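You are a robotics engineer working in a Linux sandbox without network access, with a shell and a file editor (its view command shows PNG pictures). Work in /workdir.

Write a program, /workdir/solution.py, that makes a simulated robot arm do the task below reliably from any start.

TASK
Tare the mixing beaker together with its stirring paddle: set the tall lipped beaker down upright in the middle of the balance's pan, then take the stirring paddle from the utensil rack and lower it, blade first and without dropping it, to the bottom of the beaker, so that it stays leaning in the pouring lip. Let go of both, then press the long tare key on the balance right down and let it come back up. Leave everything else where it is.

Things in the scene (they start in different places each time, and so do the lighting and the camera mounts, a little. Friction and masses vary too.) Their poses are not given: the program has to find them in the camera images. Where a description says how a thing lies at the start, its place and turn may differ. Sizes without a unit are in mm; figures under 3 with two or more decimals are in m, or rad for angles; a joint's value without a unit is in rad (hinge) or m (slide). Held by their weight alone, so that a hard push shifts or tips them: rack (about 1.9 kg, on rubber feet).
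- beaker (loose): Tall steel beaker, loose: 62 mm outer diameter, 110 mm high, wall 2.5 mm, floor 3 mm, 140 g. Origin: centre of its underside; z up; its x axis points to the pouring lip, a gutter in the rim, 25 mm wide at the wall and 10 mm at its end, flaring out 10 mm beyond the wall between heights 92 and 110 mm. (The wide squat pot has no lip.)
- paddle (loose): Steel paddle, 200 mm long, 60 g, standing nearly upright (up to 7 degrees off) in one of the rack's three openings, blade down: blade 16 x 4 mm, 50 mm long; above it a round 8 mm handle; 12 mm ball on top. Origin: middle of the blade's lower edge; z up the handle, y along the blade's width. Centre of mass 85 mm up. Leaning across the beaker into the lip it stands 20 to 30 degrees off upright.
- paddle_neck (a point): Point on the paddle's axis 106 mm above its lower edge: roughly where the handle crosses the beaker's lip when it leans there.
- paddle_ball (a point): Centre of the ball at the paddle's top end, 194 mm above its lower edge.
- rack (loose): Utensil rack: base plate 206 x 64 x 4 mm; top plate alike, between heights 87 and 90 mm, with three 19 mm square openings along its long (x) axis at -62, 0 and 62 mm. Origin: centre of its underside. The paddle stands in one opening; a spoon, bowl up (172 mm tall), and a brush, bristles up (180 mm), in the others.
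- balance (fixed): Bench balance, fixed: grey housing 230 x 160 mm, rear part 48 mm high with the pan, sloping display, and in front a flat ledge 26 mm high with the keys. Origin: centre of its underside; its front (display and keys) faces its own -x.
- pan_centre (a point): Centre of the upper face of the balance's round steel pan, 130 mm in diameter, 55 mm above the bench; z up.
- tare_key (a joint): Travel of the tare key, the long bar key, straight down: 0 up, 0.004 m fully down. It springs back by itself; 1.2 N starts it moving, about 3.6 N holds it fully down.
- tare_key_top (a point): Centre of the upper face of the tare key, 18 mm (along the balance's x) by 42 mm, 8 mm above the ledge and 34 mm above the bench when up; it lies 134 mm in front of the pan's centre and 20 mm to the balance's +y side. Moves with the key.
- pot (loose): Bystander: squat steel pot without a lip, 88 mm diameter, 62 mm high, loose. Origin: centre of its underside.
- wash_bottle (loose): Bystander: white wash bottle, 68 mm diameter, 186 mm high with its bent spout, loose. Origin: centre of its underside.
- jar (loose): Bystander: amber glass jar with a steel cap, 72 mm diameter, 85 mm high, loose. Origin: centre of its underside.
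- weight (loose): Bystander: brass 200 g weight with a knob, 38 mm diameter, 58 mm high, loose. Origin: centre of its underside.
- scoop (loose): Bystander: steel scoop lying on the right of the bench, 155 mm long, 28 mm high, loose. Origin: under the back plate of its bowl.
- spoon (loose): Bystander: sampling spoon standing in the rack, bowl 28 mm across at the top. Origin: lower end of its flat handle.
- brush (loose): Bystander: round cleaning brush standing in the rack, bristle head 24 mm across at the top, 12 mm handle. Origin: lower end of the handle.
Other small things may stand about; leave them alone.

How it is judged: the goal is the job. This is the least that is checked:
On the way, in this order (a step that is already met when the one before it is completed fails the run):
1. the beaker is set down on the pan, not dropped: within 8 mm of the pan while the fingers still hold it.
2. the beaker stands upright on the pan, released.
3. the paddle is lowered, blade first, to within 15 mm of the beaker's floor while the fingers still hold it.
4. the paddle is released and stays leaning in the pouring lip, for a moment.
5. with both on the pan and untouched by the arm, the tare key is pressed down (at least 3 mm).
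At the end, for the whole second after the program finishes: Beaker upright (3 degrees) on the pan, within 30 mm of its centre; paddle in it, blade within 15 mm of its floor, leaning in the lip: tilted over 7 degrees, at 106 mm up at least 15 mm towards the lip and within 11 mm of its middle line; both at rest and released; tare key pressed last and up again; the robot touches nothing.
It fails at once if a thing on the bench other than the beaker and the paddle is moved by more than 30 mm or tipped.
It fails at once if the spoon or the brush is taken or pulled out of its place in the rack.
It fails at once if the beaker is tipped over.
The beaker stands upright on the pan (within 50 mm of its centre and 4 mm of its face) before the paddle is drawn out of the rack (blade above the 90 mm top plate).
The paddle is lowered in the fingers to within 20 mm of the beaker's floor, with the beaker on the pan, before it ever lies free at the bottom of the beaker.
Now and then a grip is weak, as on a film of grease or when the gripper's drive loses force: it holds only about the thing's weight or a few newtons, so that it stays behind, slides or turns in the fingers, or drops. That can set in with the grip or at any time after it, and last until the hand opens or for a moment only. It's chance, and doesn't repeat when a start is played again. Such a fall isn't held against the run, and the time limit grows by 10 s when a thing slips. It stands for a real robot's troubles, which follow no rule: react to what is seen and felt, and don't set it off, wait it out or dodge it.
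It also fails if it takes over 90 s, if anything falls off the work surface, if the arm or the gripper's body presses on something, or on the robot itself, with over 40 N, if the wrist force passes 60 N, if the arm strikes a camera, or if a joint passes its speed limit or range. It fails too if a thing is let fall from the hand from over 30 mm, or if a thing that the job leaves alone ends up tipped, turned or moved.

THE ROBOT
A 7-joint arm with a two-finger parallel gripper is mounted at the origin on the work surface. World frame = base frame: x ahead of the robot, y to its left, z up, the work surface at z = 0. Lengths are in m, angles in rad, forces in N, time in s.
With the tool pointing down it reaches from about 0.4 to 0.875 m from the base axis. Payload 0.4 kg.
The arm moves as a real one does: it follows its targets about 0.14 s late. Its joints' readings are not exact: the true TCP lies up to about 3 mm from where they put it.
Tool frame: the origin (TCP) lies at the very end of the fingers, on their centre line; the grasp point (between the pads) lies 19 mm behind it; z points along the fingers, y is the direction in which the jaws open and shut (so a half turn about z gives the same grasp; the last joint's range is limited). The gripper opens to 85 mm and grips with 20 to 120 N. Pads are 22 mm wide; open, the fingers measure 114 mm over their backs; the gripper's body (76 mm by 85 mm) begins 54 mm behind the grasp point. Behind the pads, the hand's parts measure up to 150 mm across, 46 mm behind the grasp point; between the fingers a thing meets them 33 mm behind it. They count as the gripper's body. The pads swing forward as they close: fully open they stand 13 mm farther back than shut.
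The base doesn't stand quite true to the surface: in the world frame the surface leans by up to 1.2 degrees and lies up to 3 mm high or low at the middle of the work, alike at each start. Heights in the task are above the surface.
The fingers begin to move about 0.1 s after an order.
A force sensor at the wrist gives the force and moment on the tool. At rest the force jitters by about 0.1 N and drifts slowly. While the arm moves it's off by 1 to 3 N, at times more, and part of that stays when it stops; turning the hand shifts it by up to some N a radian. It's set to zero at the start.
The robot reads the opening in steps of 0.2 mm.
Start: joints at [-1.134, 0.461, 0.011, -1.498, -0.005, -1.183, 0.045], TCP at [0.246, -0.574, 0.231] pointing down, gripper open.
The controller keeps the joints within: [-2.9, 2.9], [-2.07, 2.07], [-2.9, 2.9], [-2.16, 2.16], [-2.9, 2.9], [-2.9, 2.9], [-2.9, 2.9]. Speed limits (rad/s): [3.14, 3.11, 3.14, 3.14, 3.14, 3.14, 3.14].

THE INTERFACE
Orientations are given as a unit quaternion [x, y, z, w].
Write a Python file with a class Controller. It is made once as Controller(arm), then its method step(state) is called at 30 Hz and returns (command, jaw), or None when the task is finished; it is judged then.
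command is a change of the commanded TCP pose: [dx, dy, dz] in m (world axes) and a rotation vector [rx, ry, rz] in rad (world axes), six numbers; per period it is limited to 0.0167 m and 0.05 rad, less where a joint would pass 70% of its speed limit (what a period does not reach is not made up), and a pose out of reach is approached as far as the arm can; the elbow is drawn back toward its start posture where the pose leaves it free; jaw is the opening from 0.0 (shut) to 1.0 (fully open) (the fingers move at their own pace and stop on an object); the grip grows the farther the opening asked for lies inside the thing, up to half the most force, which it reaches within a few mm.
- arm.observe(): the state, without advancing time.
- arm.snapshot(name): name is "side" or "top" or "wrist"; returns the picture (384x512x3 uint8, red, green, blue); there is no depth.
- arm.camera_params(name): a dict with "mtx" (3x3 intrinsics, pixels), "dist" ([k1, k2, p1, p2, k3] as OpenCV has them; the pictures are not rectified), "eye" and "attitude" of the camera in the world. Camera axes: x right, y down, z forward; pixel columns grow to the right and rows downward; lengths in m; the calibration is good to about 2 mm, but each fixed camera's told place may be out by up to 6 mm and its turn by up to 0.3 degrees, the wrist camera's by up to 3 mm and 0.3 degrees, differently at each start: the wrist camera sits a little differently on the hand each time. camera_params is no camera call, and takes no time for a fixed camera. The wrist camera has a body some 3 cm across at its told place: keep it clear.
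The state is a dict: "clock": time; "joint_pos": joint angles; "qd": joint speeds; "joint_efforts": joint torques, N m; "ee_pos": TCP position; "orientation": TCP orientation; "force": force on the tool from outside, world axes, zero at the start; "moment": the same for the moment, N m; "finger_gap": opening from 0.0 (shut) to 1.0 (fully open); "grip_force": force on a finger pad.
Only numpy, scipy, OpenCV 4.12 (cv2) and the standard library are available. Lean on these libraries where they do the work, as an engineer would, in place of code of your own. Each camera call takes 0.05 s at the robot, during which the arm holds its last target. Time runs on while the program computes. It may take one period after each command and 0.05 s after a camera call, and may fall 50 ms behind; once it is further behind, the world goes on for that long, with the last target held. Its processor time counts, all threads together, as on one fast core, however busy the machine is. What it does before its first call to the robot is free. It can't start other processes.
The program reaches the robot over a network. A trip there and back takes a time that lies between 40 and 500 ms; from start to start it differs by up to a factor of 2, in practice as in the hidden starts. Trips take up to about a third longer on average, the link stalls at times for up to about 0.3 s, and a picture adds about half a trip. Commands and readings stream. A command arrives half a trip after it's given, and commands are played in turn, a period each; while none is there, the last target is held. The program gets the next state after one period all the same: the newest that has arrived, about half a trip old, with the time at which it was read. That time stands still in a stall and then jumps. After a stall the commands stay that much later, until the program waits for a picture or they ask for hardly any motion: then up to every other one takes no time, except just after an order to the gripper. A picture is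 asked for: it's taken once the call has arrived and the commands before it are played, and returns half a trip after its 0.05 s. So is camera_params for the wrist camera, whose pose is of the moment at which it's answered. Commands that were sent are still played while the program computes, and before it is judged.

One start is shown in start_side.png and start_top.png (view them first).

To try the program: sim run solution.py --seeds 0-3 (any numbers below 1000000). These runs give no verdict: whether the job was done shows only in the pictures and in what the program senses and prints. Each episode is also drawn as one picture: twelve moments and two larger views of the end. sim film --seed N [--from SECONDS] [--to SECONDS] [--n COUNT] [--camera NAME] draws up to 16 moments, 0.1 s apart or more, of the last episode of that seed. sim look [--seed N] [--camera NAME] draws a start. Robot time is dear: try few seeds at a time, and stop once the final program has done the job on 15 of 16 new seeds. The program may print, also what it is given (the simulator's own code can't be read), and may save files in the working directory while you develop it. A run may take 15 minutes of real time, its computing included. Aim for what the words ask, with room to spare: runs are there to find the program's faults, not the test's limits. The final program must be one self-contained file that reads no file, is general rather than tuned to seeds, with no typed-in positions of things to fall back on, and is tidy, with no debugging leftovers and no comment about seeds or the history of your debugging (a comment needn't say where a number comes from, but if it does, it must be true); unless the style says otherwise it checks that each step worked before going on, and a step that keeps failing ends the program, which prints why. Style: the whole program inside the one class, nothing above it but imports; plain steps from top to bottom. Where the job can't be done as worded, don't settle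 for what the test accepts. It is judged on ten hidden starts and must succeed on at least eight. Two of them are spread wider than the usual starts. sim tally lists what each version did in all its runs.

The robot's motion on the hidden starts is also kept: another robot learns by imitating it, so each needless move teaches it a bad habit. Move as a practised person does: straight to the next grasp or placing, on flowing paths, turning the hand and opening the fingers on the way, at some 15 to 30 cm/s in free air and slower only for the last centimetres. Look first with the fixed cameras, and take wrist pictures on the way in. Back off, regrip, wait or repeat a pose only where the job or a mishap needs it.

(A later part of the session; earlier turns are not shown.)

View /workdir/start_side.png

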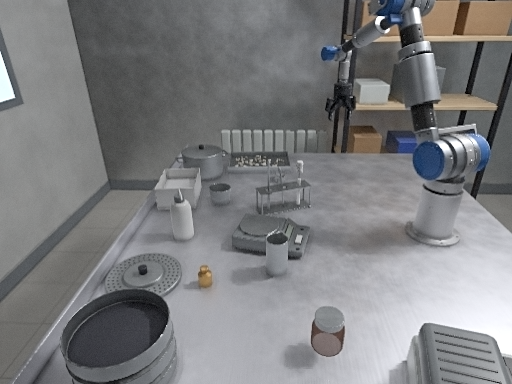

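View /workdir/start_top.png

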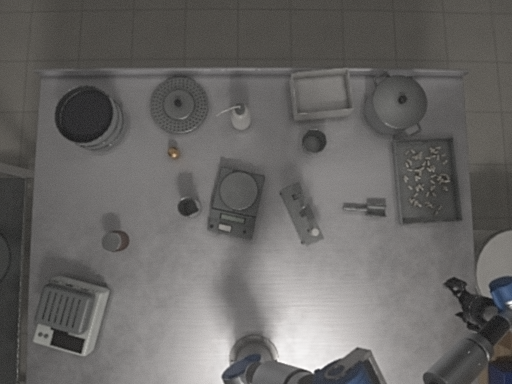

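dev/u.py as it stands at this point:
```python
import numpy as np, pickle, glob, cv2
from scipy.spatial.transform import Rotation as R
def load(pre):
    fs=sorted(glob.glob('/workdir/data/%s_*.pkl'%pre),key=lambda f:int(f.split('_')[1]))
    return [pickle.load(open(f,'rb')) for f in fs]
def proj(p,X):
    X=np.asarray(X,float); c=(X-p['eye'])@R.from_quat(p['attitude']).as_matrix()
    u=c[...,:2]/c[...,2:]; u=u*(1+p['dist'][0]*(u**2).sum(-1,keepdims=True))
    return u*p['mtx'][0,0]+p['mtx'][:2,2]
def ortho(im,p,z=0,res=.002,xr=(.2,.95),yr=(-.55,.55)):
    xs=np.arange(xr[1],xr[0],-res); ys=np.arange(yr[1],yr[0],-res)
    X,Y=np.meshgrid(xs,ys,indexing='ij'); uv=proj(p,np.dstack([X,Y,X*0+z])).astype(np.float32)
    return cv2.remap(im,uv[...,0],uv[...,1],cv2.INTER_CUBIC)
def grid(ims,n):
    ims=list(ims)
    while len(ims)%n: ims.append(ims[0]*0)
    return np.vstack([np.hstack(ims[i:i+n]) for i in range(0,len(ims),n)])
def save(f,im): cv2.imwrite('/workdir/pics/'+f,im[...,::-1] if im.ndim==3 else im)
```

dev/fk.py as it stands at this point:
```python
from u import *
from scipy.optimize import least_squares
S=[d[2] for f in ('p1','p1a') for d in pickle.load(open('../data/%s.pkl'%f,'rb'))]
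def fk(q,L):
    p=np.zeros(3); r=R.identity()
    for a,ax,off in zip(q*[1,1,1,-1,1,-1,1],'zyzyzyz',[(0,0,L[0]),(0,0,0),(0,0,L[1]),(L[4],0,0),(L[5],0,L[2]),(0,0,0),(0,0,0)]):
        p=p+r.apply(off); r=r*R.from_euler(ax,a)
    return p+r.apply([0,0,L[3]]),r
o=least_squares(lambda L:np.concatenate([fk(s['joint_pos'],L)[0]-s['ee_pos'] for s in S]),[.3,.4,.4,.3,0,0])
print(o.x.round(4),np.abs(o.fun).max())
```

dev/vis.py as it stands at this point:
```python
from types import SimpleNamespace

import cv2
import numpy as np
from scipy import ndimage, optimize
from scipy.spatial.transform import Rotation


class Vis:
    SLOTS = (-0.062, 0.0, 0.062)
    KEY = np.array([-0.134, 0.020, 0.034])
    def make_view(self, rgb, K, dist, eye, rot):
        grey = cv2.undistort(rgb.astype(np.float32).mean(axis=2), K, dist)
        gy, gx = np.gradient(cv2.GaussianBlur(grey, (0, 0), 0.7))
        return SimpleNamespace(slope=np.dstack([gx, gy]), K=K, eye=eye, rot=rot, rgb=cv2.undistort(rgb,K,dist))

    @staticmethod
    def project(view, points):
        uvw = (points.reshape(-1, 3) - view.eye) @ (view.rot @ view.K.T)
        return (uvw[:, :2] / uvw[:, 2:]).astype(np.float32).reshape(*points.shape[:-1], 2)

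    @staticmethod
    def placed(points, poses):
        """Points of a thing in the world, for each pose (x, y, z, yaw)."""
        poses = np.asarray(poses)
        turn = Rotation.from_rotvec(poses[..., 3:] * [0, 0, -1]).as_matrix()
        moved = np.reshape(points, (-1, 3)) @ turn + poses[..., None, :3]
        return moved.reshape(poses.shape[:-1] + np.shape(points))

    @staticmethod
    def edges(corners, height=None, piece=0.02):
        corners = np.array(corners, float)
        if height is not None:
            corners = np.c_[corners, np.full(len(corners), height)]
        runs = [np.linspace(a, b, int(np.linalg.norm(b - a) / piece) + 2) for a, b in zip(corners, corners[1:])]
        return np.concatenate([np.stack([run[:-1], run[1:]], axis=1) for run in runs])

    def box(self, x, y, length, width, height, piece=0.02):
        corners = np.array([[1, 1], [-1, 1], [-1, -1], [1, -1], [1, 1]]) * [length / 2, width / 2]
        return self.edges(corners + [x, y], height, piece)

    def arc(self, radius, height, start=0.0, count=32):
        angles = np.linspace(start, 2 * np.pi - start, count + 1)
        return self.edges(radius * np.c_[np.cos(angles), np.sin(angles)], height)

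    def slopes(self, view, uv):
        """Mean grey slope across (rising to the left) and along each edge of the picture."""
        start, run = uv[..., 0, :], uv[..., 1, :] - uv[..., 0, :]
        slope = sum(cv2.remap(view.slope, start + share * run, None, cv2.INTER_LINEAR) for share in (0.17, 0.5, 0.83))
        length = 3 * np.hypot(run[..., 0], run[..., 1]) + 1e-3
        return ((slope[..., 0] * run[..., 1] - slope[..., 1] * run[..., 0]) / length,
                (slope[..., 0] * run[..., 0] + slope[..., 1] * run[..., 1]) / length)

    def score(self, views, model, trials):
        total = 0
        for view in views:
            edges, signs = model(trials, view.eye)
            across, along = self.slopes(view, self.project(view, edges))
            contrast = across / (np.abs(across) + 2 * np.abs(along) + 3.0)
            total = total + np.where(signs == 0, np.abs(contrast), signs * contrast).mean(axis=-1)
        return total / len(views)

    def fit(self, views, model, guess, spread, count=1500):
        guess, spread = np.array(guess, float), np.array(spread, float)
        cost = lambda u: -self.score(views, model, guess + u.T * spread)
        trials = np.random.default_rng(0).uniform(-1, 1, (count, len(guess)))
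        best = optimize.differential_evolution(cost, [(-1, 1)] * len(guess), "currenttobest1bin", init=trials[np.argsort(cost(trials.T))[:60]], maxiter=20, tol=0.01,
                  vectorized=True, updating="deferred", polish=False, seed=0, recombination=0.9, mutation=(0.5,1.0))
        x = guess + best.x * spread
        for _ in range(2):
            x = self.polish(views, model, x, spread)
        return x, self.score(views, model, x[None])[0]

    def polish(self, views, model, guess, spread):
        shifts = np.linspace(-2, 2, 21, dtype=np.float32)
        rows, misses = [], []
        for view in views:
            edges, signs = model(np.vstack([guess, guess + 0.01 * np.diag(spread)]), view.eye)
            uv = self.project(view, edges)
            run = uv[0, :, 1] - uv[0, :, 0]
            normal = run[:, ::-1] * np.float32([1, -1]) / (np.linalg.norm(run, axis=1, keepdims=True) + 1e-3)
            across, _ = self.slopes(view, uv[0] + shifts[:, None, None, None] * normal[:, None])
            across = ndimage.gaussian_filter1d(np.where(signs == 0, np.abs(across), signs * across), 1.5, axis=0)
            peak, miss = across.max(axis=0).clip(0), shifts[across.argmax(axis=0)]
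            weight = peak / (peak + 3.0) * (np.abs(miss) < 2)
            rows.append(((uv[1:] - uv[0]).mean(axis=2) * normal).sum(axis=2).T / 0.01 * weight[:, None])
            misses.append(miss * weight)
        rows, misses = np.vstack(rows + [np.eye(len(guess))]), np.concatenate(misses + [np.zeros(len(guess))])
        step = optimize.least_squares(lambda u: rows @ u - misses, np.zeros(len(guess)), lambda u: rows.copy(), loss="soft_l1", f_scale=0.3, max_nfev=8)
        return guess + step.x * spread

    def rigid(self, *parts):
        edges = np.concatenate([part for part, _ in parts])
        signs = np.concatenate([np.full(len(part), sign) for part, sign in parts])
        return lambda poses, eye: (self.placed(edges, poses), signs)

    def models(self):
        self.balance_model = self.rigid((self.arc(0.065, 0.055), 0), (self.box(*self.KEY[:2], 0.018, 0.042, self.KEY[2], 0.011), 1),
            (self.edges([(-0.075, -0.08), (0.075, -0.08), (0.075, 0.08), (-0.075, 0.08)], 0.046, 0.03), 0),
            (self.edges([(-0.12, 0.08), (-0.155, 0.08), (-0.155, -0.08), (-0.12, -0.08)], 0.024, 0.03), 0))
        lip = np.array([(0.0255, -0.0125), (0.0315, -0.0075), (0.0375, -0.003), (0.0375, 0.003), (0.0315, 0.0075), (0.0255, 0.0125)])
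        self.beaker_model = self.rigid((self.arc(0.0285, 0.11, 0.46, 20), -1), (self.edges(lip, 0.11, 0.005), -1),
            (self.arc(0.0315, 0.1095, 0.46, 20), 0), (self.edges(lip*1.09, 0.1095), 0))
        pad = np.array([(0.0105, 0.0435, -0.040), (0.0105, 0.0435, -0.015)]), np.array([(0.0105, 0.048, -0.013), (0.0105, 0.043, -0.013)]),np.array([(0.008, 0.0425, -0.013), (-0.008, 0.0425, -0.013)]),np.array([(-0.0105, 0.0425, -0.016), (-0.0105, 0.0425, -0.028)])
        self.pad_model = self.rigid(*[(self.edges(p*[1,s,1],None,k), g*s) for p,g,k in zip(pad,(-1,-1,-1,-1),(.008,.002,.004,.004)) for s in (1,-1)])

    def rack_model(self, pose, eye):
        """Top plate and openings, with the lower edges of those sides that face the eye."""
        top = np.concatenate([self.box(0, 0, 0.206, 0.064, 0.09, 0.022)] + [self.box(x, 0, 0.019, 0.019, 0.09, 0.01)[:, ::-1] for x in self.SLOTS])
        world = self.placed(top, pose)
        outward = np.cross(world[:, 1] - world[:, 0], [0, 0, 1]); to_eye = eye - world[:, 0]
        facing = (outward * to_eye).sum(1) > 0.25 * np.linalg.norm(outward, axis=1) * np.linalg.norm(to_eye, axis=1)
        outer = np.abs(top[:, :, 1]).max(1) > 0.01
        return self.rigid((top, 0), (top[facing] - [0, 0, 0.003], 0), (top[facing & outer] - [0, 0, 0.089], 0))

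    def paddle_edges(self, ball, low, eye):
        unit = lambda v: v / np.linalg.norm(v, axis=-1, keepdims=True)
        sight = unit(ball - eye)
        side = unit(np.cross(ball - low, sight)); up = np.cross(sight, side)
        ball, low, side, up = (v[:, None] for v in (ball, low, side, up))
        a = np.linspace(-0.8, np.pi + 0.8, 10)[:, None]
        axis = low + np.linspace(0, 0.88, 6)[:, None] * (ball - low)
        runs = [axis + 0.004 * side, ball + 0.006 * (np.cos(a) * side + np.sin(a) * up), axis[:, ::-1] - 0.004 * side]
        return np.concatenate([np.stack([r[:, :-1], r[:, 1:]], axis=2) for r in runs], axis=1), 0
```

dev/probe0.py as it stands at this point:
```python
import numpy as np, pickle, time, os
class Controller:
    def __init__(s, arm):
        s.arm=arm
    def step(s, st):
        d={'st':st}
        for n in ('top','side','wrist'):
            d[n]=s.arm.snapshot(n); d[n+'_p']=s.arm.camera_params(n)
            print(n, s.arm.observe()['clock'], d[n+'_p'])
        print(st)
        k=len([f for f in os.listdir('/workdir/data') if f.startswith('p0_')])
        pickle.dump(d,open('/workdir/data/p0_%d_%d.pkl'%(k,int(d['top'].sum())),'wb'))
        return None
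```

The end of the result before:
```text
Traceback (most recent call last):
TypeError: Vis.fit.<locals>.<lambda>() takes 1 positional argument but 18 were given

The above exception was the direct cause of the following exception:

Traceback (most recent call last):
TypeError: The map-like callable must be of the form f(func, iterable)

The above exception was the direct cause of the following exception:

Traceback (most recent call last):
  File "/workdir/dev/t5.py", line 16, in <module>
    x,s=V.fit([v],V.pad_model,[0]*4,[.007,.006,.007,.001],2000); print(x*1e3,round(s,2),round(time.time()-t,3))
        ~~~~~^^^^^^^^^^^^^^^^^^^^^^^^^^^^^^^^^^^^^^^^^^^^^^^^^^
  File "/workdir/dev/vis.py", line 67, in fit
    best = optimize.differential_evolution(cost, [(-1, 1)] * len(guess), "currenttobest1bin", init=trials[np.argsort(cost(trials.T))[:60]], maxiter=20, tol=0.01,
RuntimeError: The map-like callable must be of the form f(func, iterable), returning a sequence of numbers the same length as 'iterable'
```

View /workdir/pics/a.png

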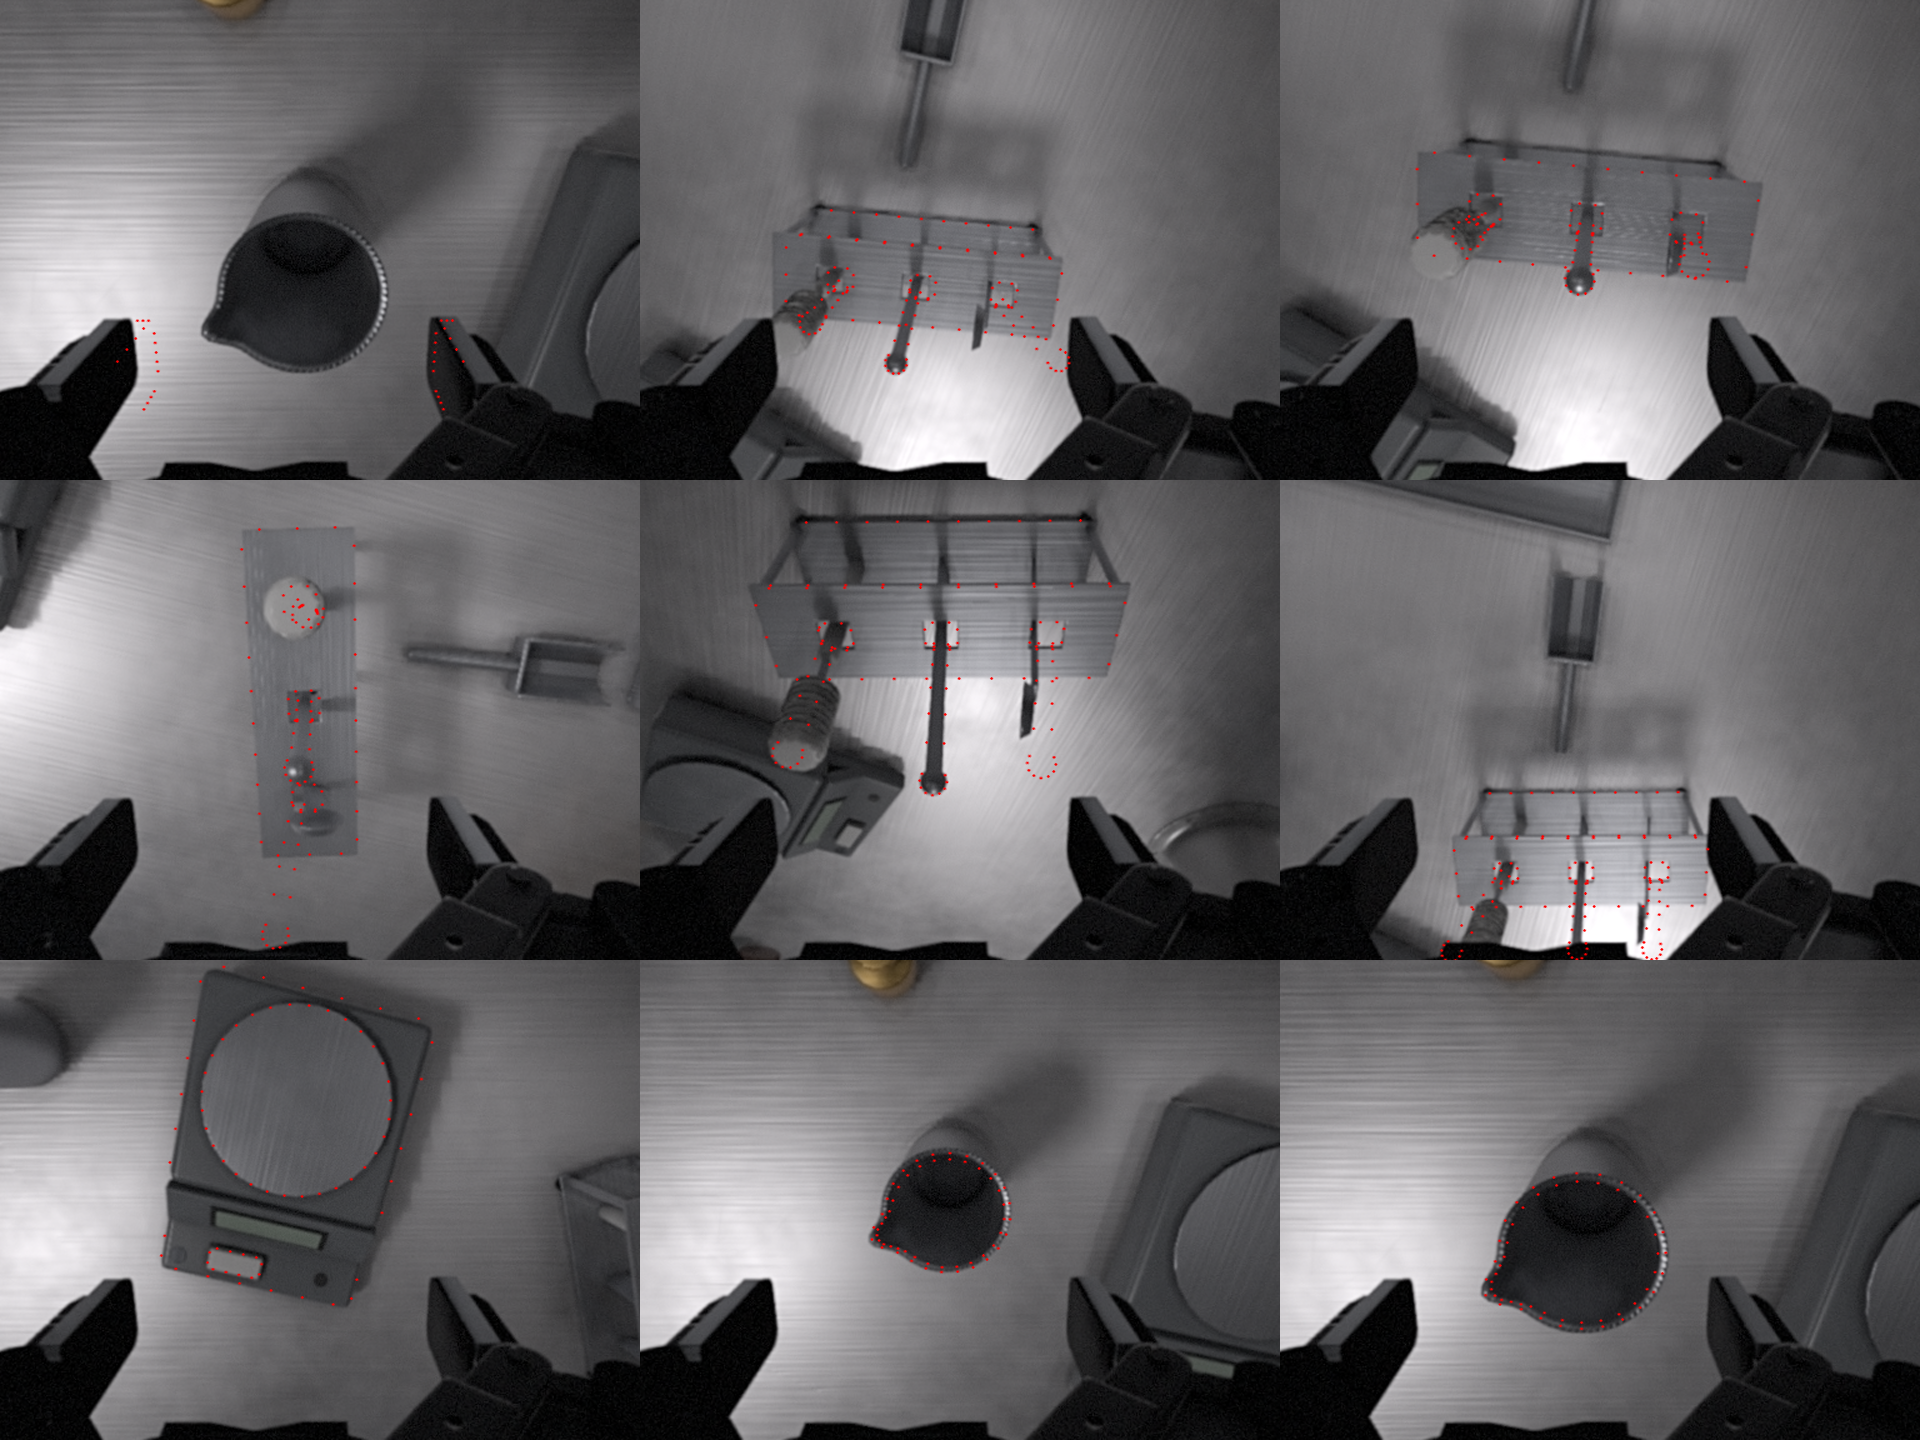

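```bash
cd /workdir/dev; sed -i 's/, "currenttobest1bin"/, strategy="currenttobest1bin"/' vis.py; OMP_NUM_THREADS=1 python t5.py 2>&1 | tail -50
```

```text
[-0.49 -2.47 -1.82  0.47] 0.61 0.132
[-1.04  0.38 -2.42 -0.63] 0.66 0.114
[-1.44 -0.14 -1.05  0.7 ] 0.63 0.098
[ 0.71 -0.48 -2.71  0.71] 0.64 0.104
[ 1.26 -0.43  0.94 -0.17] 0.6 0.111
[ 2.37 -0.1  -3.13  0.56] 0.62 0.112
[ 0.58  0.49 -3.61  0.73] 0.63 0.112
[ 0.4  -1.32 -2.21 -0.64] 0.65 0.108
[-0.25 -1.48 -1.94  0.82] 0.63 0.107
[ 0.04  0.63 -2.04  0.61] 0.6 0.1
[-0.98 -2.3  -0.2   0.91] 0.62 0.105
[-1.75  0.36 -0.33  0.85] 0.63 0.11
[ 1.02 -0.77 -3.35  0.09] 0.68 0.095
[ 0.65  0.94 -2.64  0.97] 0.62 0.107
[-0.96  0.1  -1.88 -0.28] 0.61 0.122
[ 0.4  -3.24 -3.14  0.52] 0.61 0.107
[-0.91  0.51 -6.57 -0.57] 0.51 0.121
[-1.88  0.76 -3.41  0.09] 0.72 0.118
[-1.14  0.42 -2.45 -0.95] 0.64 0.123
[-0.9   0.47 -2.44  1.04] 0.63 0.114
[-0.96  0.48 -2.34  0.86] 0.53 0.126
[-0.95  0.47 -2.54 -0.4 ] 0.63 0.124
[-1.03  0.36 -2.45 -0.75] 0.67 0.12
[-1.04  0.34 -2.52 -0.59] 0.63 0.119
[-1.05  0.33 -2.54 -0.48] 0.61 0.12
[ 422.93 -266.86    2.33  278.47] 0.4500518140789026 0.1925044059753418
     [ 18.35 -14.19   2.47  -2.39] 0.38090497 0.11450862884521484
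     [-0.23 -0.47 -0.73  2.45] 0.8240796 0.0884249210357666
     [-10.17   8.41  -3.26   5.87] 0.40494716 0.10750007629394531
[ 421.97 -267.22    4.02  273.02] 0.44069631724088487 0.13907241821289062
     [-15.25  17.98   5.77   5.52] 0.3388833 0.10682535171508789
     [ 0.26 -0.69 -0.78  1.9 ] 0.7499768 0.1057734489440918
     [-13.29 -19.65  -6.46   0.5 ] 0.35321614 0.10822129249572754
[ 421.4  -268.34    3.64  277.25] 0.467223176349832 0.11550498008728027
     [-19.78  15.33   3.87   4.92] 0.23886478 0.09936094284057617
     [ 1.18 -0.41  3.58  0.63] 0.33690318 0.10886430740356445
     [ 4.42 -5.71 -3.54 -6.59] 0.32655498 0.1095728874206543
[ 420.23 -264.27    0.54  273.45] 0.5190116290767224 0.16238141059875488
     [16.32  4.62 -2.05  3.53] 0.3357189 0.09449100494384766
     [-0.05  1.89 -0.84  4.08] 0.86794674 0.08077359199523926
     [  2.23 -17.7    1.38  -5.66] 0.38274506 0.10729026794433594
[ 420.63 -262.72   -4.17  274.11] 0.5279561518875294 0.1481318473815918
     [ 18.49 -12.82   2.44  -3.29] 0.35064164 0.10188961029052734
     [  2.52 -16.68   0.88  -1.91] 0.49881524 0.07819700241088867
     [ 16.91 -10.71  -1.52  -4.69] 0.35337695 0.08979010581970215
[ 571.9     4.07    1.57 -241.54] 0.6586691625416279 0.11743450164794922
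[ 615.45  211.76    7.69 1939.12] 0.6767066478729248 0.17045855522155762
[ 615.    211.45    6.58 2002.17] 0.6111252037638968 0.1889035701751709
```

```bash
cd /workdir/dev; cat > fk.py <<'E'
from u import *
import itertools
np.set_printoptions(precision=4,suppress=True,linewidth=200)
S=[d[2] for f in ('p1','p1a') for d in pickle.load(open('../data/%s.pkl'%f,'rb'))]
def rots(q,sg):
    r=R.identity(); o=[]
    for a,ax in zip(q*sg,'zyzyzyz'): r=r*R.from_euler(ax,a); o.append(r)
    return o
res=[]
for sg in itertools.product((1,-1),repeat=7):
    e=[rots(s['joint_pos'],sg)[-1].inv()*R.from_quat(s['orientation']) for s in S]
    res.append((max((x*e[0].inv()).magnitude() for x in e),sg,e[0].as_rotvec()))
res.sort(key=lambda r:r[0]); print(res[:2]); sg=res[0][1]
A=np.vstack([np.hstack([np.eye(3)[:,2:]]+[rots(s['joint_pos'],sg)[i].as_matrix()[:,c] for i,c in ((0,[0,1]),(1,[0,2]),(2,[0,1]),(3,[0,2]),(4,[0,1]),(5,[0,2]))]) for s in S]); b=np.concatenate([s['ee_pos'] for s in S])
x=np.linalg.lstsq(A,b,rcond=1e-4)[0]; print(x,np.abs(A@x-b).max())
E
python fk.py
```

```text
[(5.207225992832978e-16, (1, 1, 1, -1, 1, -1, 1), array([-0.    ,  0.    ,  3.1412])), (0.30628440659807643, (1, 1, -1, -1, 1, -1, 1), array([0.0211, 0.0357, 3.0313]))]
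[ 0.2726  0.      0.0761 -0.      0.4756 -0.     -0.0598  0.      0.4453  0.     -0.0415  0.      0.2986] 4.996003610813204e-16
```

```bash
cd /workdir; cat > solution.py <<'E'
from types import SimpleNamespace

import cv2
import numpy as np
from scipy import ndimage, optimize
from scipy.spatial.transform import Rotation


class Controller:
    RATE = 30
    FREE_SPEED = 0.27
    TURN_SPEED = 1.15
    OPENING = 0.085
    PAN_HEIGHT = 0.055
    KEY = np.array([-0.134, 0.020, 0.034])
    RIM = 0.110
    SLOTS = (-0.062, 0.0, 0.062)
    PLATE = 0.090
    BALL = 0.194
    BEAKER_HOLD = 0.078
    PADDLE_HOLD = 0.149

    class Failed(Exception):
        pass

    def __init__(self, arm):
        cv2.setNumThreads(1)
        self.arm = arm
        self.jaw = 1.0
        self.build_models()
        self.commands = self.job()

    def step(self, state):
        self.state = state
        try:
            return next(self.commands), self.jaw
        except StopIteration:
            print("Done.")
        except self.Failed as reason:
            print("Stopped:", reason)
        return None

    def note(self, *a):
        pass

    def job(self):
        self.survey()
        self.calibrate_wrist()
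        yield from self.pick_beaker()
        yield from self.place_beaker()
        yield from self.find_paddle()
        yield from self.draw_paddle()
        yield from self.lean_paddle()
        yield from self.press_key()

    def survey(self):
        views = [self.look("top"), self.look("side")]
        self.balance, self.beaker, self.rack = self.search_bench(*views)
        self.note("survey", self.balance, self.beaker, self.rack)

    def calibrate_wrist(self):
        self.lens = self.arm.camera_params("wrist")
        state = self.arm.observe()
        hand = Rotation.from_quat(state["orientation"])
        self.mount_eye = hand.inv().apply(self.lens["eye"] - state["ee_pos"])
        self.mount_rot = (hand.inv() * Rotation.from_quat(self.lens["attitude"])).as_matrix()
        view = self.make_view(self.arm.snapshot("wrist"), self.lens, self.mount_eye, self.mount_rot)
        shift, score = self.fit([view], self.pad_model, np.zeros(4), [0.005, 0.005, 0.005, 0.001])
        self.note("mount", shift, score)
        self.mount_eye -= shift[:3]
        self.target = np.r_[state["ee_pos"], (hand * Rotation.from_euler("x", np.pi)).as_euler("ZYX")]

    def plan_turns(self):
        """Hand yaw for picking the beaker up and for setting it down, with the least turning."""
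        plans = []
        bearing = np.arctan2(self.beaker[1], self.beaker[0])
        for half_turns in range(-3, 4):
            for skew in np.radians([-25, -12, 0, 12, 25]):
                pick = self.beaker[3] + half_turns * np.pi + skew
                for lean in self.balance[3] + np.radians([-65, -50, 35, 50, 65]):
                    place = self.wrap(pick + lean + np.pi - self.beaker[3])
                    if abs(pick - bearing) < 2.5 and abs(place) < 2.4:
                        turning = (0.6 * abs(pick - self.target[3]) + abs(place - pick) + abs(self.rack[3] - place)
                                   + abs(lean - self.rack[3]) + abs(np.sin(place - self.balance[3])) + 1.2 * abs(skew))
                        plans.append((turning, pick, place))
        return min(plans)[1:]

    def pick_beaker(self):
        yaw, _ = self.plan_turns()
        hover = self.pose(self.beaker[:3] + [0, 0, 0.20], yaw)
        way = []
        if np.linalg.norm(hover[:2] - self.target[:2]) > 0.3:
            for share in (0.3, 0.55, 0.8):
                via = self.target + share * (hover - self.target)
                via[:2] *= max(1, 0.45 / np.linalg.norm(via[:2]))
                via[2] = 0.27 if share < 0.7 else 0.25
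                way.append(via)
        yield from self.move(*way, hover)
        yield from self.settle()
        view = self.look("wrist")
        self.beaker, score = self.fit_beaker([view], self.beaker, [0.018, 0.018, 0.006])
        self.note("beaker", self.beaker, score)
        yaw, self.place_yaw = self.plan_turns()
        grasp = self.pose(self.beaker[:3] + [0, 0, self.BEAKER_HOLD], yaw)
        yield from self.move(self.raised(grasp, 0.04), (grasp, 0.1))
        yield from self.set_jaw(0.045)
        self.lip_in_hand = self.beaker[3] - yaw
        self.note("gap", self.gap(), self.state["grip_force"])

    def place_beaker(self):
        height = self.PAN_HEIGHT + self.BEAKER_HOLD
        hover = self.pose(self.balance[:3] + [0, 0, height + 0.03], self.place_yaw)
        lift = self.raised(self.target, hover[2] - self.target[2] + 0.005)
        yield from self.move((lift, 0.18), hover)
        yield from self.settle()
        view = self.look("wrist")
        self.balance, score = self.fit([view], self.balance_model, self.balance, [0.015, 0.015, 0.006, 0.04])
        self.note("balance", self.balance, score)
        held = np.r_[hover[:3] - [0, 0, self.BEAKER_HOLD], hover[3] + self.lip_in_hand]
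        held, score = self.fit([view], self.beaker_model, held, [0.005, 0.005, 0.01, 0.2])
        self.note("held", held - np.r_[hover[:3], hover[3] + self.lip_in_hand], score)
        down = self.pose(self.balance[:3] + [0, 0, height], self.place_yaw)
        yield from self.move((self.raised(down, 0.007), 0.08), (self.raised(down, -0.008), 0.015), guard=4.0)
        self.note("touch", self.touched, self.state["ee_pos"] - down[:3])
        yield from self.set_jaw(0.085)
        view = self.look("wrist")
        guess = np.r_[self.balance[:3] + [0, 0, self.PAN_HEIGHT], held[3]]
        self.beaker, score = self.fit([view], self.beaker_model, guess, [0.008, 0.008, 0.005, 0.2])
        self.note("placed", self.beaker - guess, score)

    def find_paddle(self):
        across = np.array([-np.sin(self.rack[3]), np.cos(self.rack[3]), 0])
        side = np.sign(across @ (self.balance - self.rack)[:3])
        glance = self.pose(self.rack[:3] + [0, 0, 0.14], self.rack[3], roll=-side * 0.44)
        glance[:3] -= self.attitude(glance).apply([0.011, 0.011, 0.154])
        yield from self.move((self.raised(self.target, 0.06), 0.2), np.r_[0.8 * self.target[:2] + 0.2 * glance[:2], 0.26, 0.8 * self.target[3:] + 0.2 * glance[3:]], glance)
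        yield from self.settle()
        view = self.look("wrist")
        self.rack, score = self.fit([view], self.rack_model(self.rack, view.eye), self.rack, [0.016, 0.016, 0.005, 0.08], 2500)
        self.note("rack", self.rack, score)
        found = []
        for slot in self.SLOTS:
            hole = self.placed([slot, 0, self.PLATE], self.rack)
            lean, score = self.fit([view], self.standing_paddle(hole), np.zeros(4), [0.02, 0.02, 0.006, 0.006])
            self.note("slot", slot, lean, score)
            found.append((score, slot, hole, lean))
        score, self.slot, self.hole, self.lean = max(found, key=lambda item: item[0])

    def draw_paddle(self):
        along = np.array([np.cos(self.rack[3]), np.sin(self.rack[3]), 0])
        at_ball, at_plate = self.lean[:2] @ along[:2], self.lean[2:] @ along[:2]
        pitch = np.arctan2(at_ball - at_plate, 0.108)
        axis = along * np.sin(pitch) + [0, 0, np.cos(pitch)]
        ball = self.hole + at_ball * along + [0, 0, 0.108]
        grasp = self.pose(ball - (self.BALL - self.PADDLE_HOLD) * axis, self.rack[3], pitch)
        self.jaw = 0.055 / self.OPENING
        yield from self.move(self.pose(ball + 0.025 * axis, self.rack[3], pitch), (grasp, 0.1))
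        yield from self.settle()
        self.look("wrist")
        yield from self.set_jaw(0.0)
        self.note("gap", self.gap(), self.state["grip_force"])
        view = self.look("wrist")
        rack, score = self.fit([view], self.rack_model(self.rack, view.eye), self.rack, [0.004, 0.004, 0.004, 0.02])
        self.note("rack2", rack - self.rack, score)
        hole = self.placed([self.slot, 0, self.PLATE], rack)
        level = self.pose(hole + [0, 0, self.PADDLE_HOLD - 0.05 - 0.003], self.rack[3])
        yield from self.move((self.raised(level, -0.015), 0.06), (self.raised(level, -0.005), 0.05), (self.raised(level, 0.006), 0.02), (self.raised(level, 0.012), 0.04), guard=4.0)
        self.note("caught", self.touched, self.state["ee_pos"] - level[:3])
        if self.touched:
            yield from self.settle()
            self.look("wrist")
            raise self.Failed("caught")
        self.clear = self.raised(level, 0.07)

    def lean_paddle(self):
        yaw = self.wrap(self.beaker[3] + np.pi)
        floor = np.r_[self.beaker[:2], self.balance[2] + self.PAN_HEIGHT + 0.003]

        def blade_at(offset, height, lean):
            pose = self.pose(floor + [offset * np.cos(yaw), offset * np.sin(yaw), height], yaw, -lean)
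            pose[:3] -= self.attitude(pose).apply([0, 0, self.PADDLE_HOLD])
            return pose

        hover = blade_at(0, self.RIM + 0.025, 0)
        yield from self.move((self.clear, 0.12), self.raised(self.clear, 0.37 - self.clear[2]), self.raised(hover, 0.02), hover)
        yield from self.settle()
        view = self.look("wrist")
        self.note("beaker3", *self.fit([view], self.beaker_model, self.beaker, [0.008, 0.008, 0.005, 0.2]), self.beaker)
        self.note("balance3", *self.fit([view], self.balance_model, self.balance, [0.008, 0.008, 0.005, 0.04]))
        yield from self.move((blade_at(0, 0.085, 0.05), 0.12), (blade_at(0.015, 0.008, 0.33), 0.1), (blade_at(0.015, -0.008, 0.35), 0.015), guard=3.0)
        self.note("floor", self.touched, self.state["ee_pos"] - blade_at(0.015, 0, 0.34)[:3])
        yield from self.set_jaw(0.04)
        self.look("wrist")
        yield from self.move((self.pose(self.target[:3] + self.attitude(self.target).apply([0, 0, -0.075]), yaw, -0.3), 0.15))
        yield from self.settle()
        self.look("wrist")

    def press_key(self):
        key = self.pose(self.placed(self.KEY, self.balance), self.target[3])
        self.jaw = 0.0
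        yield from self.move(self.raised(key, 0.23), (self.raised(key, 0.03), 0.25), (self.raised(key, 0.005), 0.08), (self.raised(key, -0.012), 0.015), guard=7.0)
        self.note("key", self.touched, self.state["ee_pos"] - key[:3])
        yield from self.settle()
        self.look("wrist")
        yield from self.move((self.raised(key, 0.06), 0.15))
        yield from self.settle()
        self.look("wrist")

    # Motion

    @staticmethod
    def pose(position, yaw, pitch=0.0, roll=0.0):
        return np.r_[position, yaw, pitch, roll]

    @staticmethod
    def raised(pose, height):
        return pose + [0, 0, height, 0, 0, 0]

    @staticmethod
    def attitude(pose):
        return Rotation.from_euler("ZYX", pose[3:] + [0, 0, np.pi])

    @staticmethod
    def wrap(angle):
        return (angle + np.pi) % (2 * np.pi) - np.pi

    def gap(self):
        return self.state["finger_gap"] * self.OPENING

    def command(self, pose):
        turn = self.attitude(pose) * self.attitude(self.target).inv()
        change = np.r_[pose[:3] - self.target[:3], turn.as_rotvec()]
        self.target = pose
        return change

    def move(self, *legs, guard=None):
        poses, times = [self.target], [0.0]
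        for leg in legs:
            pose, speed = leg if isinstance(leg, tuple) else (leg, self.FREE_SPEED)
            change = pose - poses[-1]
            times.append(times[-1] + max(np.linalg.norm(change[:3]) / speed, np.linalg.norm(change[3:]) / self.TURN_SPEED))
            poses.append(pose)
        ticks = np.arange(-4, times[-1] * self.RATE + 6) / self.RATE
        path = np.column_stack([np.interp(ticks, times, column) for column in np.transpose(poses)])
        path = ndimage.gaussian_filter1d(path, 2.4, axis=0, mode="nearest", radius=5)
        self.touched = False
        forces = []
        for pose in path:
            forces.append(self.state["force"])
            if guard and len(forces) > 12 and abs(forces[-1][2] - np.median(forces[-16:-6], axis=0)[2]) > guard:
                self.touched = True
                yield self.command(np.r_[self.state["ee_pos"], self.target[3:]])
                return
            yield self.command(pose)

    def settle(self, periods=6):
        for _ in range(periods):
            yield np.zeros(6)

    def set_jaw(self, opening):
        self.jaw = opening / self.OPENING
        gaps = []
        while len(gaps) < 9 or (np.ptp(gaps[-3:]) > 0.0005 and len(gaps) < 60):
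            yield np.zeros(6)
            gaps.append(self.gap())

    # Vision

    def look(self, name):
        picture = self.arm.snapshot(name)
        if name != "wrist":
            lens = self.arm.camera_params(name)
            return self.make_view(picture, lens, lens["eye"], Rotation.from_quat(lens["attitude"]).as_matrix())
        state = self.arm.observe()
        hand = Rotation.from_quat(state["orientation"]).as_matrix()
        return self.make_view(picture, self.lens, state["ee_pos"] + hand @ self.mount_eye, hand @ self.mount_rot)

    @staticmethod
    def make_view(picture, lens, eye, rot):
        grey = cv2.undistort(picture.astype(np.float32).mean(axis=2), lens["mtx"], lens["dist"])
        down, right = np.gradient(cv2.GaussianBlur(grey, (0, 0), 0.7))
        return SimpleNamespace(slope=np.dstack([right, down]), K=lens["mtx"], eye=eye, rot=rot)

    def search_bench(self, top, side):
        cell, margin = 0.004, 30
        grid = np.stack(np.meshgrid(np.arange(0.16, 0.98, cell), np.arange(-0.64, 0.64, cell), [0.0], indexing="ij"), axis=-1)[:, :, 0]
        inner = grid[margin:-margin, margin:-margin]
        as_complex = lambda pairs: np.ascontiguousarray(pairs, np.float32).view(np.complex64)[..., 0]
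        for view, noise in ((top, 1.2), (side, 3.5)):
            gx, gy = view.slope[..., 0], view.slope[..., 1]
            tensor = cv2.GaussianBlur(np.dstack([gy * gy - gx * gx, -2 * gx * gy, gx * gx + gy * gy]), (0, 0), 0.8)
            grain = tensor[..., :2] / (tensor[..., 2:] + noise)
            view.grain = grain - cv2.blur(grain, (15, 15))

        def layer(view, height):
            uv = self.project(view, grid + [0, 0, height])
            grain = as_complex(cv2.remap(view.grain, uv, None, cv2.INTER_LINEAR))
            steps = [as_complex(self.project(view, grid + [0, 0, height] + 0.01 * axis) - uv) for axis in np.eye(3)]

            def along(*direction):
                run = sum(step * float(share) for step, share in zip(steps, direction) if share) ** 2
                return (grain * run.conj()).real / (np.abs(run) + 1e-9)
            return along

        def gather(evidence, offsets):
            rows, cols = inner.shape[:2]
            cells = np.round(np.array(offsets) / cell).astype(int) + margin
            return sum(evidence[i:i + rows, j:j + cols] for i, j in cells) / len(cells)

        def circle(radius, height):
            angles = np.arange(24) * np.pi / 12
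            score = sum(weight * gather(along(-np.sin(a), np.cos(a)), [(radius * np.cos(a), radius * np.sin(a))])
                        for along, weight in ((layer(top, height), 1), (layer(side, height), 0.5)) for a in angles)
            return score / 24

        def peaks(score, count):
            cells = np.argwhere(score == ndimage.maximum_filter(score, 9))
            return [tuple(c) for c in cells[np.argsort(-score[tuple(cells.T)])[:count]]]

        centre = inner[peaks(circle(0.065, self.PAN_HEIGHT), 1)[0]]
        turns = np.array([np.r_[centre, yaw] for yaw in np.arange(-np.pi, np.pi, 0.04)])
        guess = turns[self.score([top, side], self.balance_model, turns).argmax()]
        balance, score = self.fit([top], self.balance_model, guess, [0.008, 0.008, 0.001, 0.08], 500)
        self.note("fixed balance", score)

        score = circle(0.029, self.RIM)
        beakers = [self.fit_beaker([top], np.r_[inner[c], 0], [0.006, 0.006, 0.001]) for c in peaks(score, 1)]
        self.note("fixed beaker", [score[c] for c in peaks(score, 3)], beakers)
        beaker = beakers[0][0]

        uprights = lambda view, heights: np.mean([layer(view, z)(0, 0, 1) for z in heights], axis=0)
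        posts = uprights(side, np.linspace(0.012, 0.075, 5))
        utensils = (0.7 * ndimage.maximum_filter(posts, 3) + 0.5 * ndimage.maximum_filter(uprights(side, np.linspace(0.1, 0.16, 4)), 5)
                    + 0.5 * ndimage.maximum_filter(uprights(top, (0.11, 0.15)), 5))
        plates = [(layer(top, 0.089), 0.5, 0.5, 0.9), (layer(top, 0.002), 0.7, 0, 0.2), (layer(side, 0.089), 0.5, 0.3, 0.4), (layer(side, 0.002), 1, 0, 0.3)]
        yaws = np.radians(np.arange(-72, 73, 4))
        scores = []
        for yaw in yaws:
            u, v = np.array([np.cos(yaw), np.sin(yaw)]), np.array([-np.sin(yaw), np.cos(yaw)])
            score = gather(posts, [i * u + j * v for i in (-0.098, 0.098) for j in (-0.027, 0.027)]) + gather(utensils, [i * u for i in self.SLOTS])
            for along, best, worst, ends in plates:
                lengthwise = along(*u)
                sides = [gather(lengthwise, [i * u + j * v for i in np.linspace(-0.095, 0.095, 10)]) for j in (-0.032, 0.032)]
                score += best * np.maximum(*sides) + worst * np.minimum(*sides)
                score += ends * gather(along(*v), [i * u + j * v for i in (-0.103, 0.103) for j in (-0.02, 0, 0.02)])
            scores.append(score)
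        score = np.max(scores, axis=0)
        score[np.linalg.norm(inner - self.placed([-0.04, 0, 0], balance), axis=2) < 0.12] = 0
        racks = [np.r_[inner[c], yaws[np.argmax([s[c] for s in scores])]] for c in peaks(score, 3)]
        self.note("fixed rack", [score[c] for c in peaks(score, 3)], racks)
        return balance, beaker, racks[0]

    def fit_beaker(self, views, guess, spread):
        centre, _ = self.fit(views, self.rim_model, guess, [*spread, 0.001], 800)
        turns = np.array([np.r_[centre[:3], yaw] for yaw in np.arange(-np.pi, np.pi, 0.05)])
        guess = turns[self.score(views, self.beaker_model, turns).argmax()]
        return self.fit(views, self.beaker_model, guess, [0.002, 0.002, 0.002, 0.15], 100)

    def standing_paddle(self, hole):
        def model(leans, eye):
            ball = hole + np.c_[leans[:, :2], np.full(len(leans), 0.108)]
            return self.paddle_edges(ball, hole + np.c_[leans[:, 2:], np.zeros(len(leans))], eye)
        return model

E
python - <<'E'
s=open('/workdir/dev/vis.py').read()
s=s[s.index("    @staticmethod\n    def project"):].replace("def models(self):","def build_models(self):\n        self.rim_model = self.rigid((self.arc(0.0285, 0.11, 0, 24), -1), (self.arc(0.0315, 0.1095, 0, 24), 0))").replace("0.0435, -0.0","0.044, -0.0").replace("0.0425, -0.0","0.043, -0.0")
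open('/workdir/solution.py','a').write(s)
E
cat > dev/mk.py <<'E'
# builds dev/run.py = solution + logging wrapper
import sys
s=open('/workdir/solution.py').read().replace('class Controller:','class Base:').replace('Controller.','Base.')
s+='''
import pickle, time
np.set_printoptions(precision=4,suppress=True,linewidth=200)
class Spy:
    def __init__(s,arm,o): s.a=arm; s.o=o; s.shots=[]; s.params={}
    def observe(s):
        st=s.a.observe()
        if s.shots and s.shots[-1]['st'] is None: s.shots[-1]['st']=st
        return st
    def camera_params(s,n):
        s.params[n]=s.a.camera_params(n); return s.params[n]
    def snapshot(s,n):
        im=s.a.snapshot(n); s.shots.append(dict(name=n,im=im,st=None,where=s.o.where())); return im
class Controller(Base):
    def __init__(s,arm):
        s.log=[]; s.notes=[]; s.fits=[]; super().__init__(Spy(arm,s))
    def where(s):
        import sys
        f=sys._getframe(); n=[]
        while f: n.append(f.f_code.co_name); f=f.f_back
        return n[n.index('job')-1] if 'job' in n else ''
    def note(s,*a):
        s.notes.append(a); print('%.1f'%s.state['clock'],*[np.round(x,4) if isinstance(x,(float,np.floating)) else x for x in a])
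    def fit(s,views,model,*a,**k):
        x,sc=super().fit(views,model,*a,**k)
        s.fits.append((len(s.arm.shots)-1,x,sc,s.project(views[0],model(x[None],views[0].eye)[0][0]),a[0]))
        if VERBOSE: print('  %.1f'%s.state['clock'],s.where(),x,'d',x-a[0],'%.2f'%sc)
        return x,sc
    def step(s,st):
        try: r=super().step(st)
        except Exception:
            import traceback; print(traceback.format_exc()); r=None
        s.log.append((st,getattr(s,'target',None),s.jaw))
        if r is None:
            key=int(s.arm.shots[0]['im'][::8,::8].mean()*1000)
            f='/workdir/data/r_%d_%d.pkl'%(time.time(),key); print('saved',f)
            pickle.dump(dict(log=s.log,shots=s.arm.shots,params=s.arm.params,notes=s.notes,fits=s.fits,mount=(s.mount_eye,s.mount_rot)),open(f,'wb'))
        return r
VERBOSE=%s
'''.replace('VERBOSE=%s','VERBOSE=%s'%('def note' not in open('/workdir/solution.py').read()))
open('/workdir/dev/run.py','w').write(s)
E
cat > dev/show.py <<'E'
from u import *
import sys
def rec(k): return pickle.load(open(sorted(glob.glob('/workdir/data/r_*%s*.pkl'%k))[-1],'rb'))
def pic(d,i,k=1.0,fits=True):
    s=d['shots'][i]; p=d['params'][s['name']]
    im=cv2.resize(cv2.undistort(s['im'],p['mtx'],p['dist']),None,fx=k,fy=k,interpolation=cv2.INTER_CUBIC)
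    im=(255*(im/255)**.75).astype(np.uint8)
    for n,f in enumerate([f for f in d['fits'] if f[0]==i and fits]):
        for e in (f[3]+.5)*k-.5: cv2.circle(im,np.int32(np.clip(e.mean(0),-9,3000)*16),10,[(255,0,0),(0,255,0),(255,255,0),(0,255,255)][n%4],-1,cv2.LINE_AA,4)
    cv2.putText(im,'%d %s'%(i,s['where']),(5,15),0,.5,(255,255,0)); return im
if __name__=='__main__':
    d=rec(sys.argv[1] if len(sys.argv)>1 else '')
    save('a.png',grid([pic(d,i,.95) for i,s in enumerate(d['shots']) if s['name']=='wrist' and i>2],4))
E
cd dev; cat > t6.py <<'E'
from u import *
import sys,time; sys.path.insert(0,'..')
from solution import Controller
np.set_printoptions(precision=3,suppress=True,linewidth=250,legacy='1.25')
C=Controller(None); C.note=lambda *a: print('   ',*a) if 'rack' in a[0] else None
for d in load('p0'):
    t=time.time()
    v=[C.make_view(d[n],d[n+'_p'],d[n+'_p']['eye'],R.from_quat(d[n+'_p']['attitude']).as_matrix()) for n in('top','side')]
    print(*C.search_bench(*v),round(time.time()-t,2))
E
OMP_NUM_THREADS=1 python t6.py
```

```text
    fixed rack [2.1883593, 1.8300658, 1.8189557] [array([ 0.584, -0.232,  0.   ,  0.419]), array([ 0.692, -0.52 ,  0.   ,  0.14 ]), array([ 0.784, -0.48 ,  0.   ,  0.419])]
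[0.6   0.018 0.    0.218] [ 0.529  0.367 -0.002 -1.649] [ 0.584 -0.232  0.     0.419] 2.38
    fixed rack [2.603286, 1.968104, 1.8879151] [array([ 0.424, -0.264,  0.   ,  0.279]), array([ 0.368, -0.272,  0.   ,  0.07 ]), array([ 0.692, -0.512,  0.   , -0.07 ])]
[ 0.575  0.005 -0.001 -0.247] [ 0.619  0.215 -0.003  1.943] [ 0.424 -0.264  0.     0.279] 1.9
    fixed rack [2.4719584, 2.0858638, 1.9159366] [array([ 0.572, -0.304,  0.   ,  0.14 ]), array([ 0.524, -0.308,  0.   ,  0.07 ]), array([ 0.568, -0.52 ,  0.   ,  0.14 ])]
[ 0.626  0.033  0.001 -0.213] [ 0.565  0.301 -0.001  0.226] [ 0.572 -0.304  0.     0.14 ] 1.93
    fixed rack [2.0243254, 1.9950167, 1.8888906] [array([ 0.444, -0.404,  0.   , -0.279]), array([ 0.444, -0.376,  0.   , -0.07 ]), array([ 0.7  , -0.512,  0.   ,  0.14 ])]
[ 0.604 -0.057 -0.001  0.041] [0.468 0.193 0.001 1.238] [ 0.444 -0.404  0.    -0.279] 1.93
    fixed rack [2.9089174, 2.402088, 1.9631324] [array([ 0.628, -0.276,  0.   ,  0.14 ]), array([ 0.584, -0.284,  0.   ,  0.14 ]), array([ 0.74, -0.26,  0.  ,  0.14])]
[ 0.579 -0.037 -0.    -0.213] [ 0.487  0.34  -0.003 -2.939] [ 0.628 -0.276  0.     0.14 ] 1.88
    fixed rack [2.6644835, 1.832716, 1.8034701] [array([ 0.432,  0.388,  0.   , -0.14 ]), array([ 0.692, -0.508,  0.   ,  0.   ]), array([ 0.784, -0.488,  0.   ,  0.419])]
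[ 0.687  0.075 -0.    -0.108] [ 0.562 -0.356  0.     0.455] [ 0.432  0.388  0.    -0.14 ] 1.81
    fixed rack [2.9277349, 2.1984923, 2.0027971] [array([ 0.484,  0.284,  0.   , -0.14 ]), array([ 0.692, -0.512,  0.   ,  0.07 ]), array([ 0.784, -0.496,  0.   ,  0.419])]
[ 0.622  0.064 -0.001 -0.061] [ 0.496 -0.382  0.001 -0.2  ] [ 0.484  0.284  0.    -0.14 ] 1.57
    fixed rack [2.7541685, 2.1367178, 2.0542164] [array([ 0.552, -0.26 ,  0.   ,  0.419]), array([0.788, 0.048, 0.   , 0.14 ]), array([ 0.752, -0.208,  0.   ,  0.349])]
[ 0.577 -0.044 -0.001 -0.13 ] [ 0.511  0.212 -0.002 -2.183] [ 0.552 -0.26   0.     0.419] 1.61
    fixed rack [3.0665362, 1.849854, 1.835399] [array([ 0.58 ,  0.212,  0.   , -0.07 ]), array([ 0.528,  0.216,  0.   , -0.14 ]), array([ 0.796, -0.52 ,  0.   ,  0.628])]
[0.571 0.039 0.    0.139] [ 0.454 -0.294  0.    -1.102] [ 0.58   0.212  0.    -0.07 ] 1.86
    fixed rack [2.6468475, 1.8353168, 1.7572019] [array([0.592, 0.264, 0.   , 0.279]), array([0.604, 0.224, 0.   , 0.349]), array([0.596, 0.116, 0.   , 0.279])]
[ 0.708 -0.008 -0.001  0.134] [ 0.389 -0.229 -0.001 -1.578] [0.592 0.264 0.    0.279] 1.83
    fixed rack [2.9327319, 2.120578, 1.8708733] [array([ 0.572, -0.168,  0.   ,  0.628]), array([ 0.692, -0.504,  0.   ,  0.07 ]), array([ 0.516, -0.208,  0.   ,  0.698])]
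[ 0.62   0.037  0.001 -0.182] [0.439 0.326 0.001 2.214] [ 0.572 -0.168  0.     0.628] 1.91
    fixed rack [2.4163513, 1.9315306, 1.7628328] [array([ 0.4  ,  0.212,  0.   , -0.279]), array([ 0.364,  0.224,  0.   , -0.279]), array([ 0.46 ,  0.26 ,  0.   , -0.279])]
[ 0.574 -0.1    0.    -0.233] [ 0.532 -0.235 -0.001 -2.673] [ 0.4    0.212  0.    -0.279] 1.63
    fixed rack [3.071971, 2.3866603, 2.2162607] [array([ 0.644, -0.264,  0.   ,  0.07 ]), array([ 0.632, -0.188,  0.   ,  0.14 ]), array([ 0.636, -0.22 ,  0.   ,  0.07 ])]
[ 0.656  0.157  0.    -0.169] [ 0.445  0.204 -0.002  3.038] [ 0.644 -0.264  0.     0.07 ] 1.41
    fixed rack [2.5335202, 2.0308516, 1.9181283] [array([ 0.452, -0.232,  0.   , -0.419]), array([ 0.456, -0.26 ,  0.   , -0.209]), array([ 0.692, -0.512,  0.   ,  0.   ])]
[ 0.582  0.048 -0.    -0.123] [ 0.578  0.422 -0.001  1.15 ] [ 0.452 -0.232  0.    -0.419] 1.48
    fixed rack [2.9509335, 1.8981491, 1.8925304] [array([ 0.58 ,  0.228,  0.   , -0.14 ]), array([ 0.66, -0.52,  0.  ,  0.07]), array([0.676, 0.128, 0.   , 1.187])]
[ 0.597 -0.026 -0.     0.188] [ 0.422 -0.186 -0.001 -2.885] [ 0.58   0.228  0.    -0.14 ] 1.46
    fixed rack [3.3796268, 2.1095405, 2.007394] [array([0.604, 0.228, 0.   , 0.   ]), array([0.552, 0.228, 0.   , 0.14 ]), array([ 0.852, -0.016,  0.   , -1.257])]
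[ 0.707  0.011 -0.001 -0.23 ] [ 0.587 -0.235  0.     1.192] [0.604 0.228 0.    0.   ] 1.55
```

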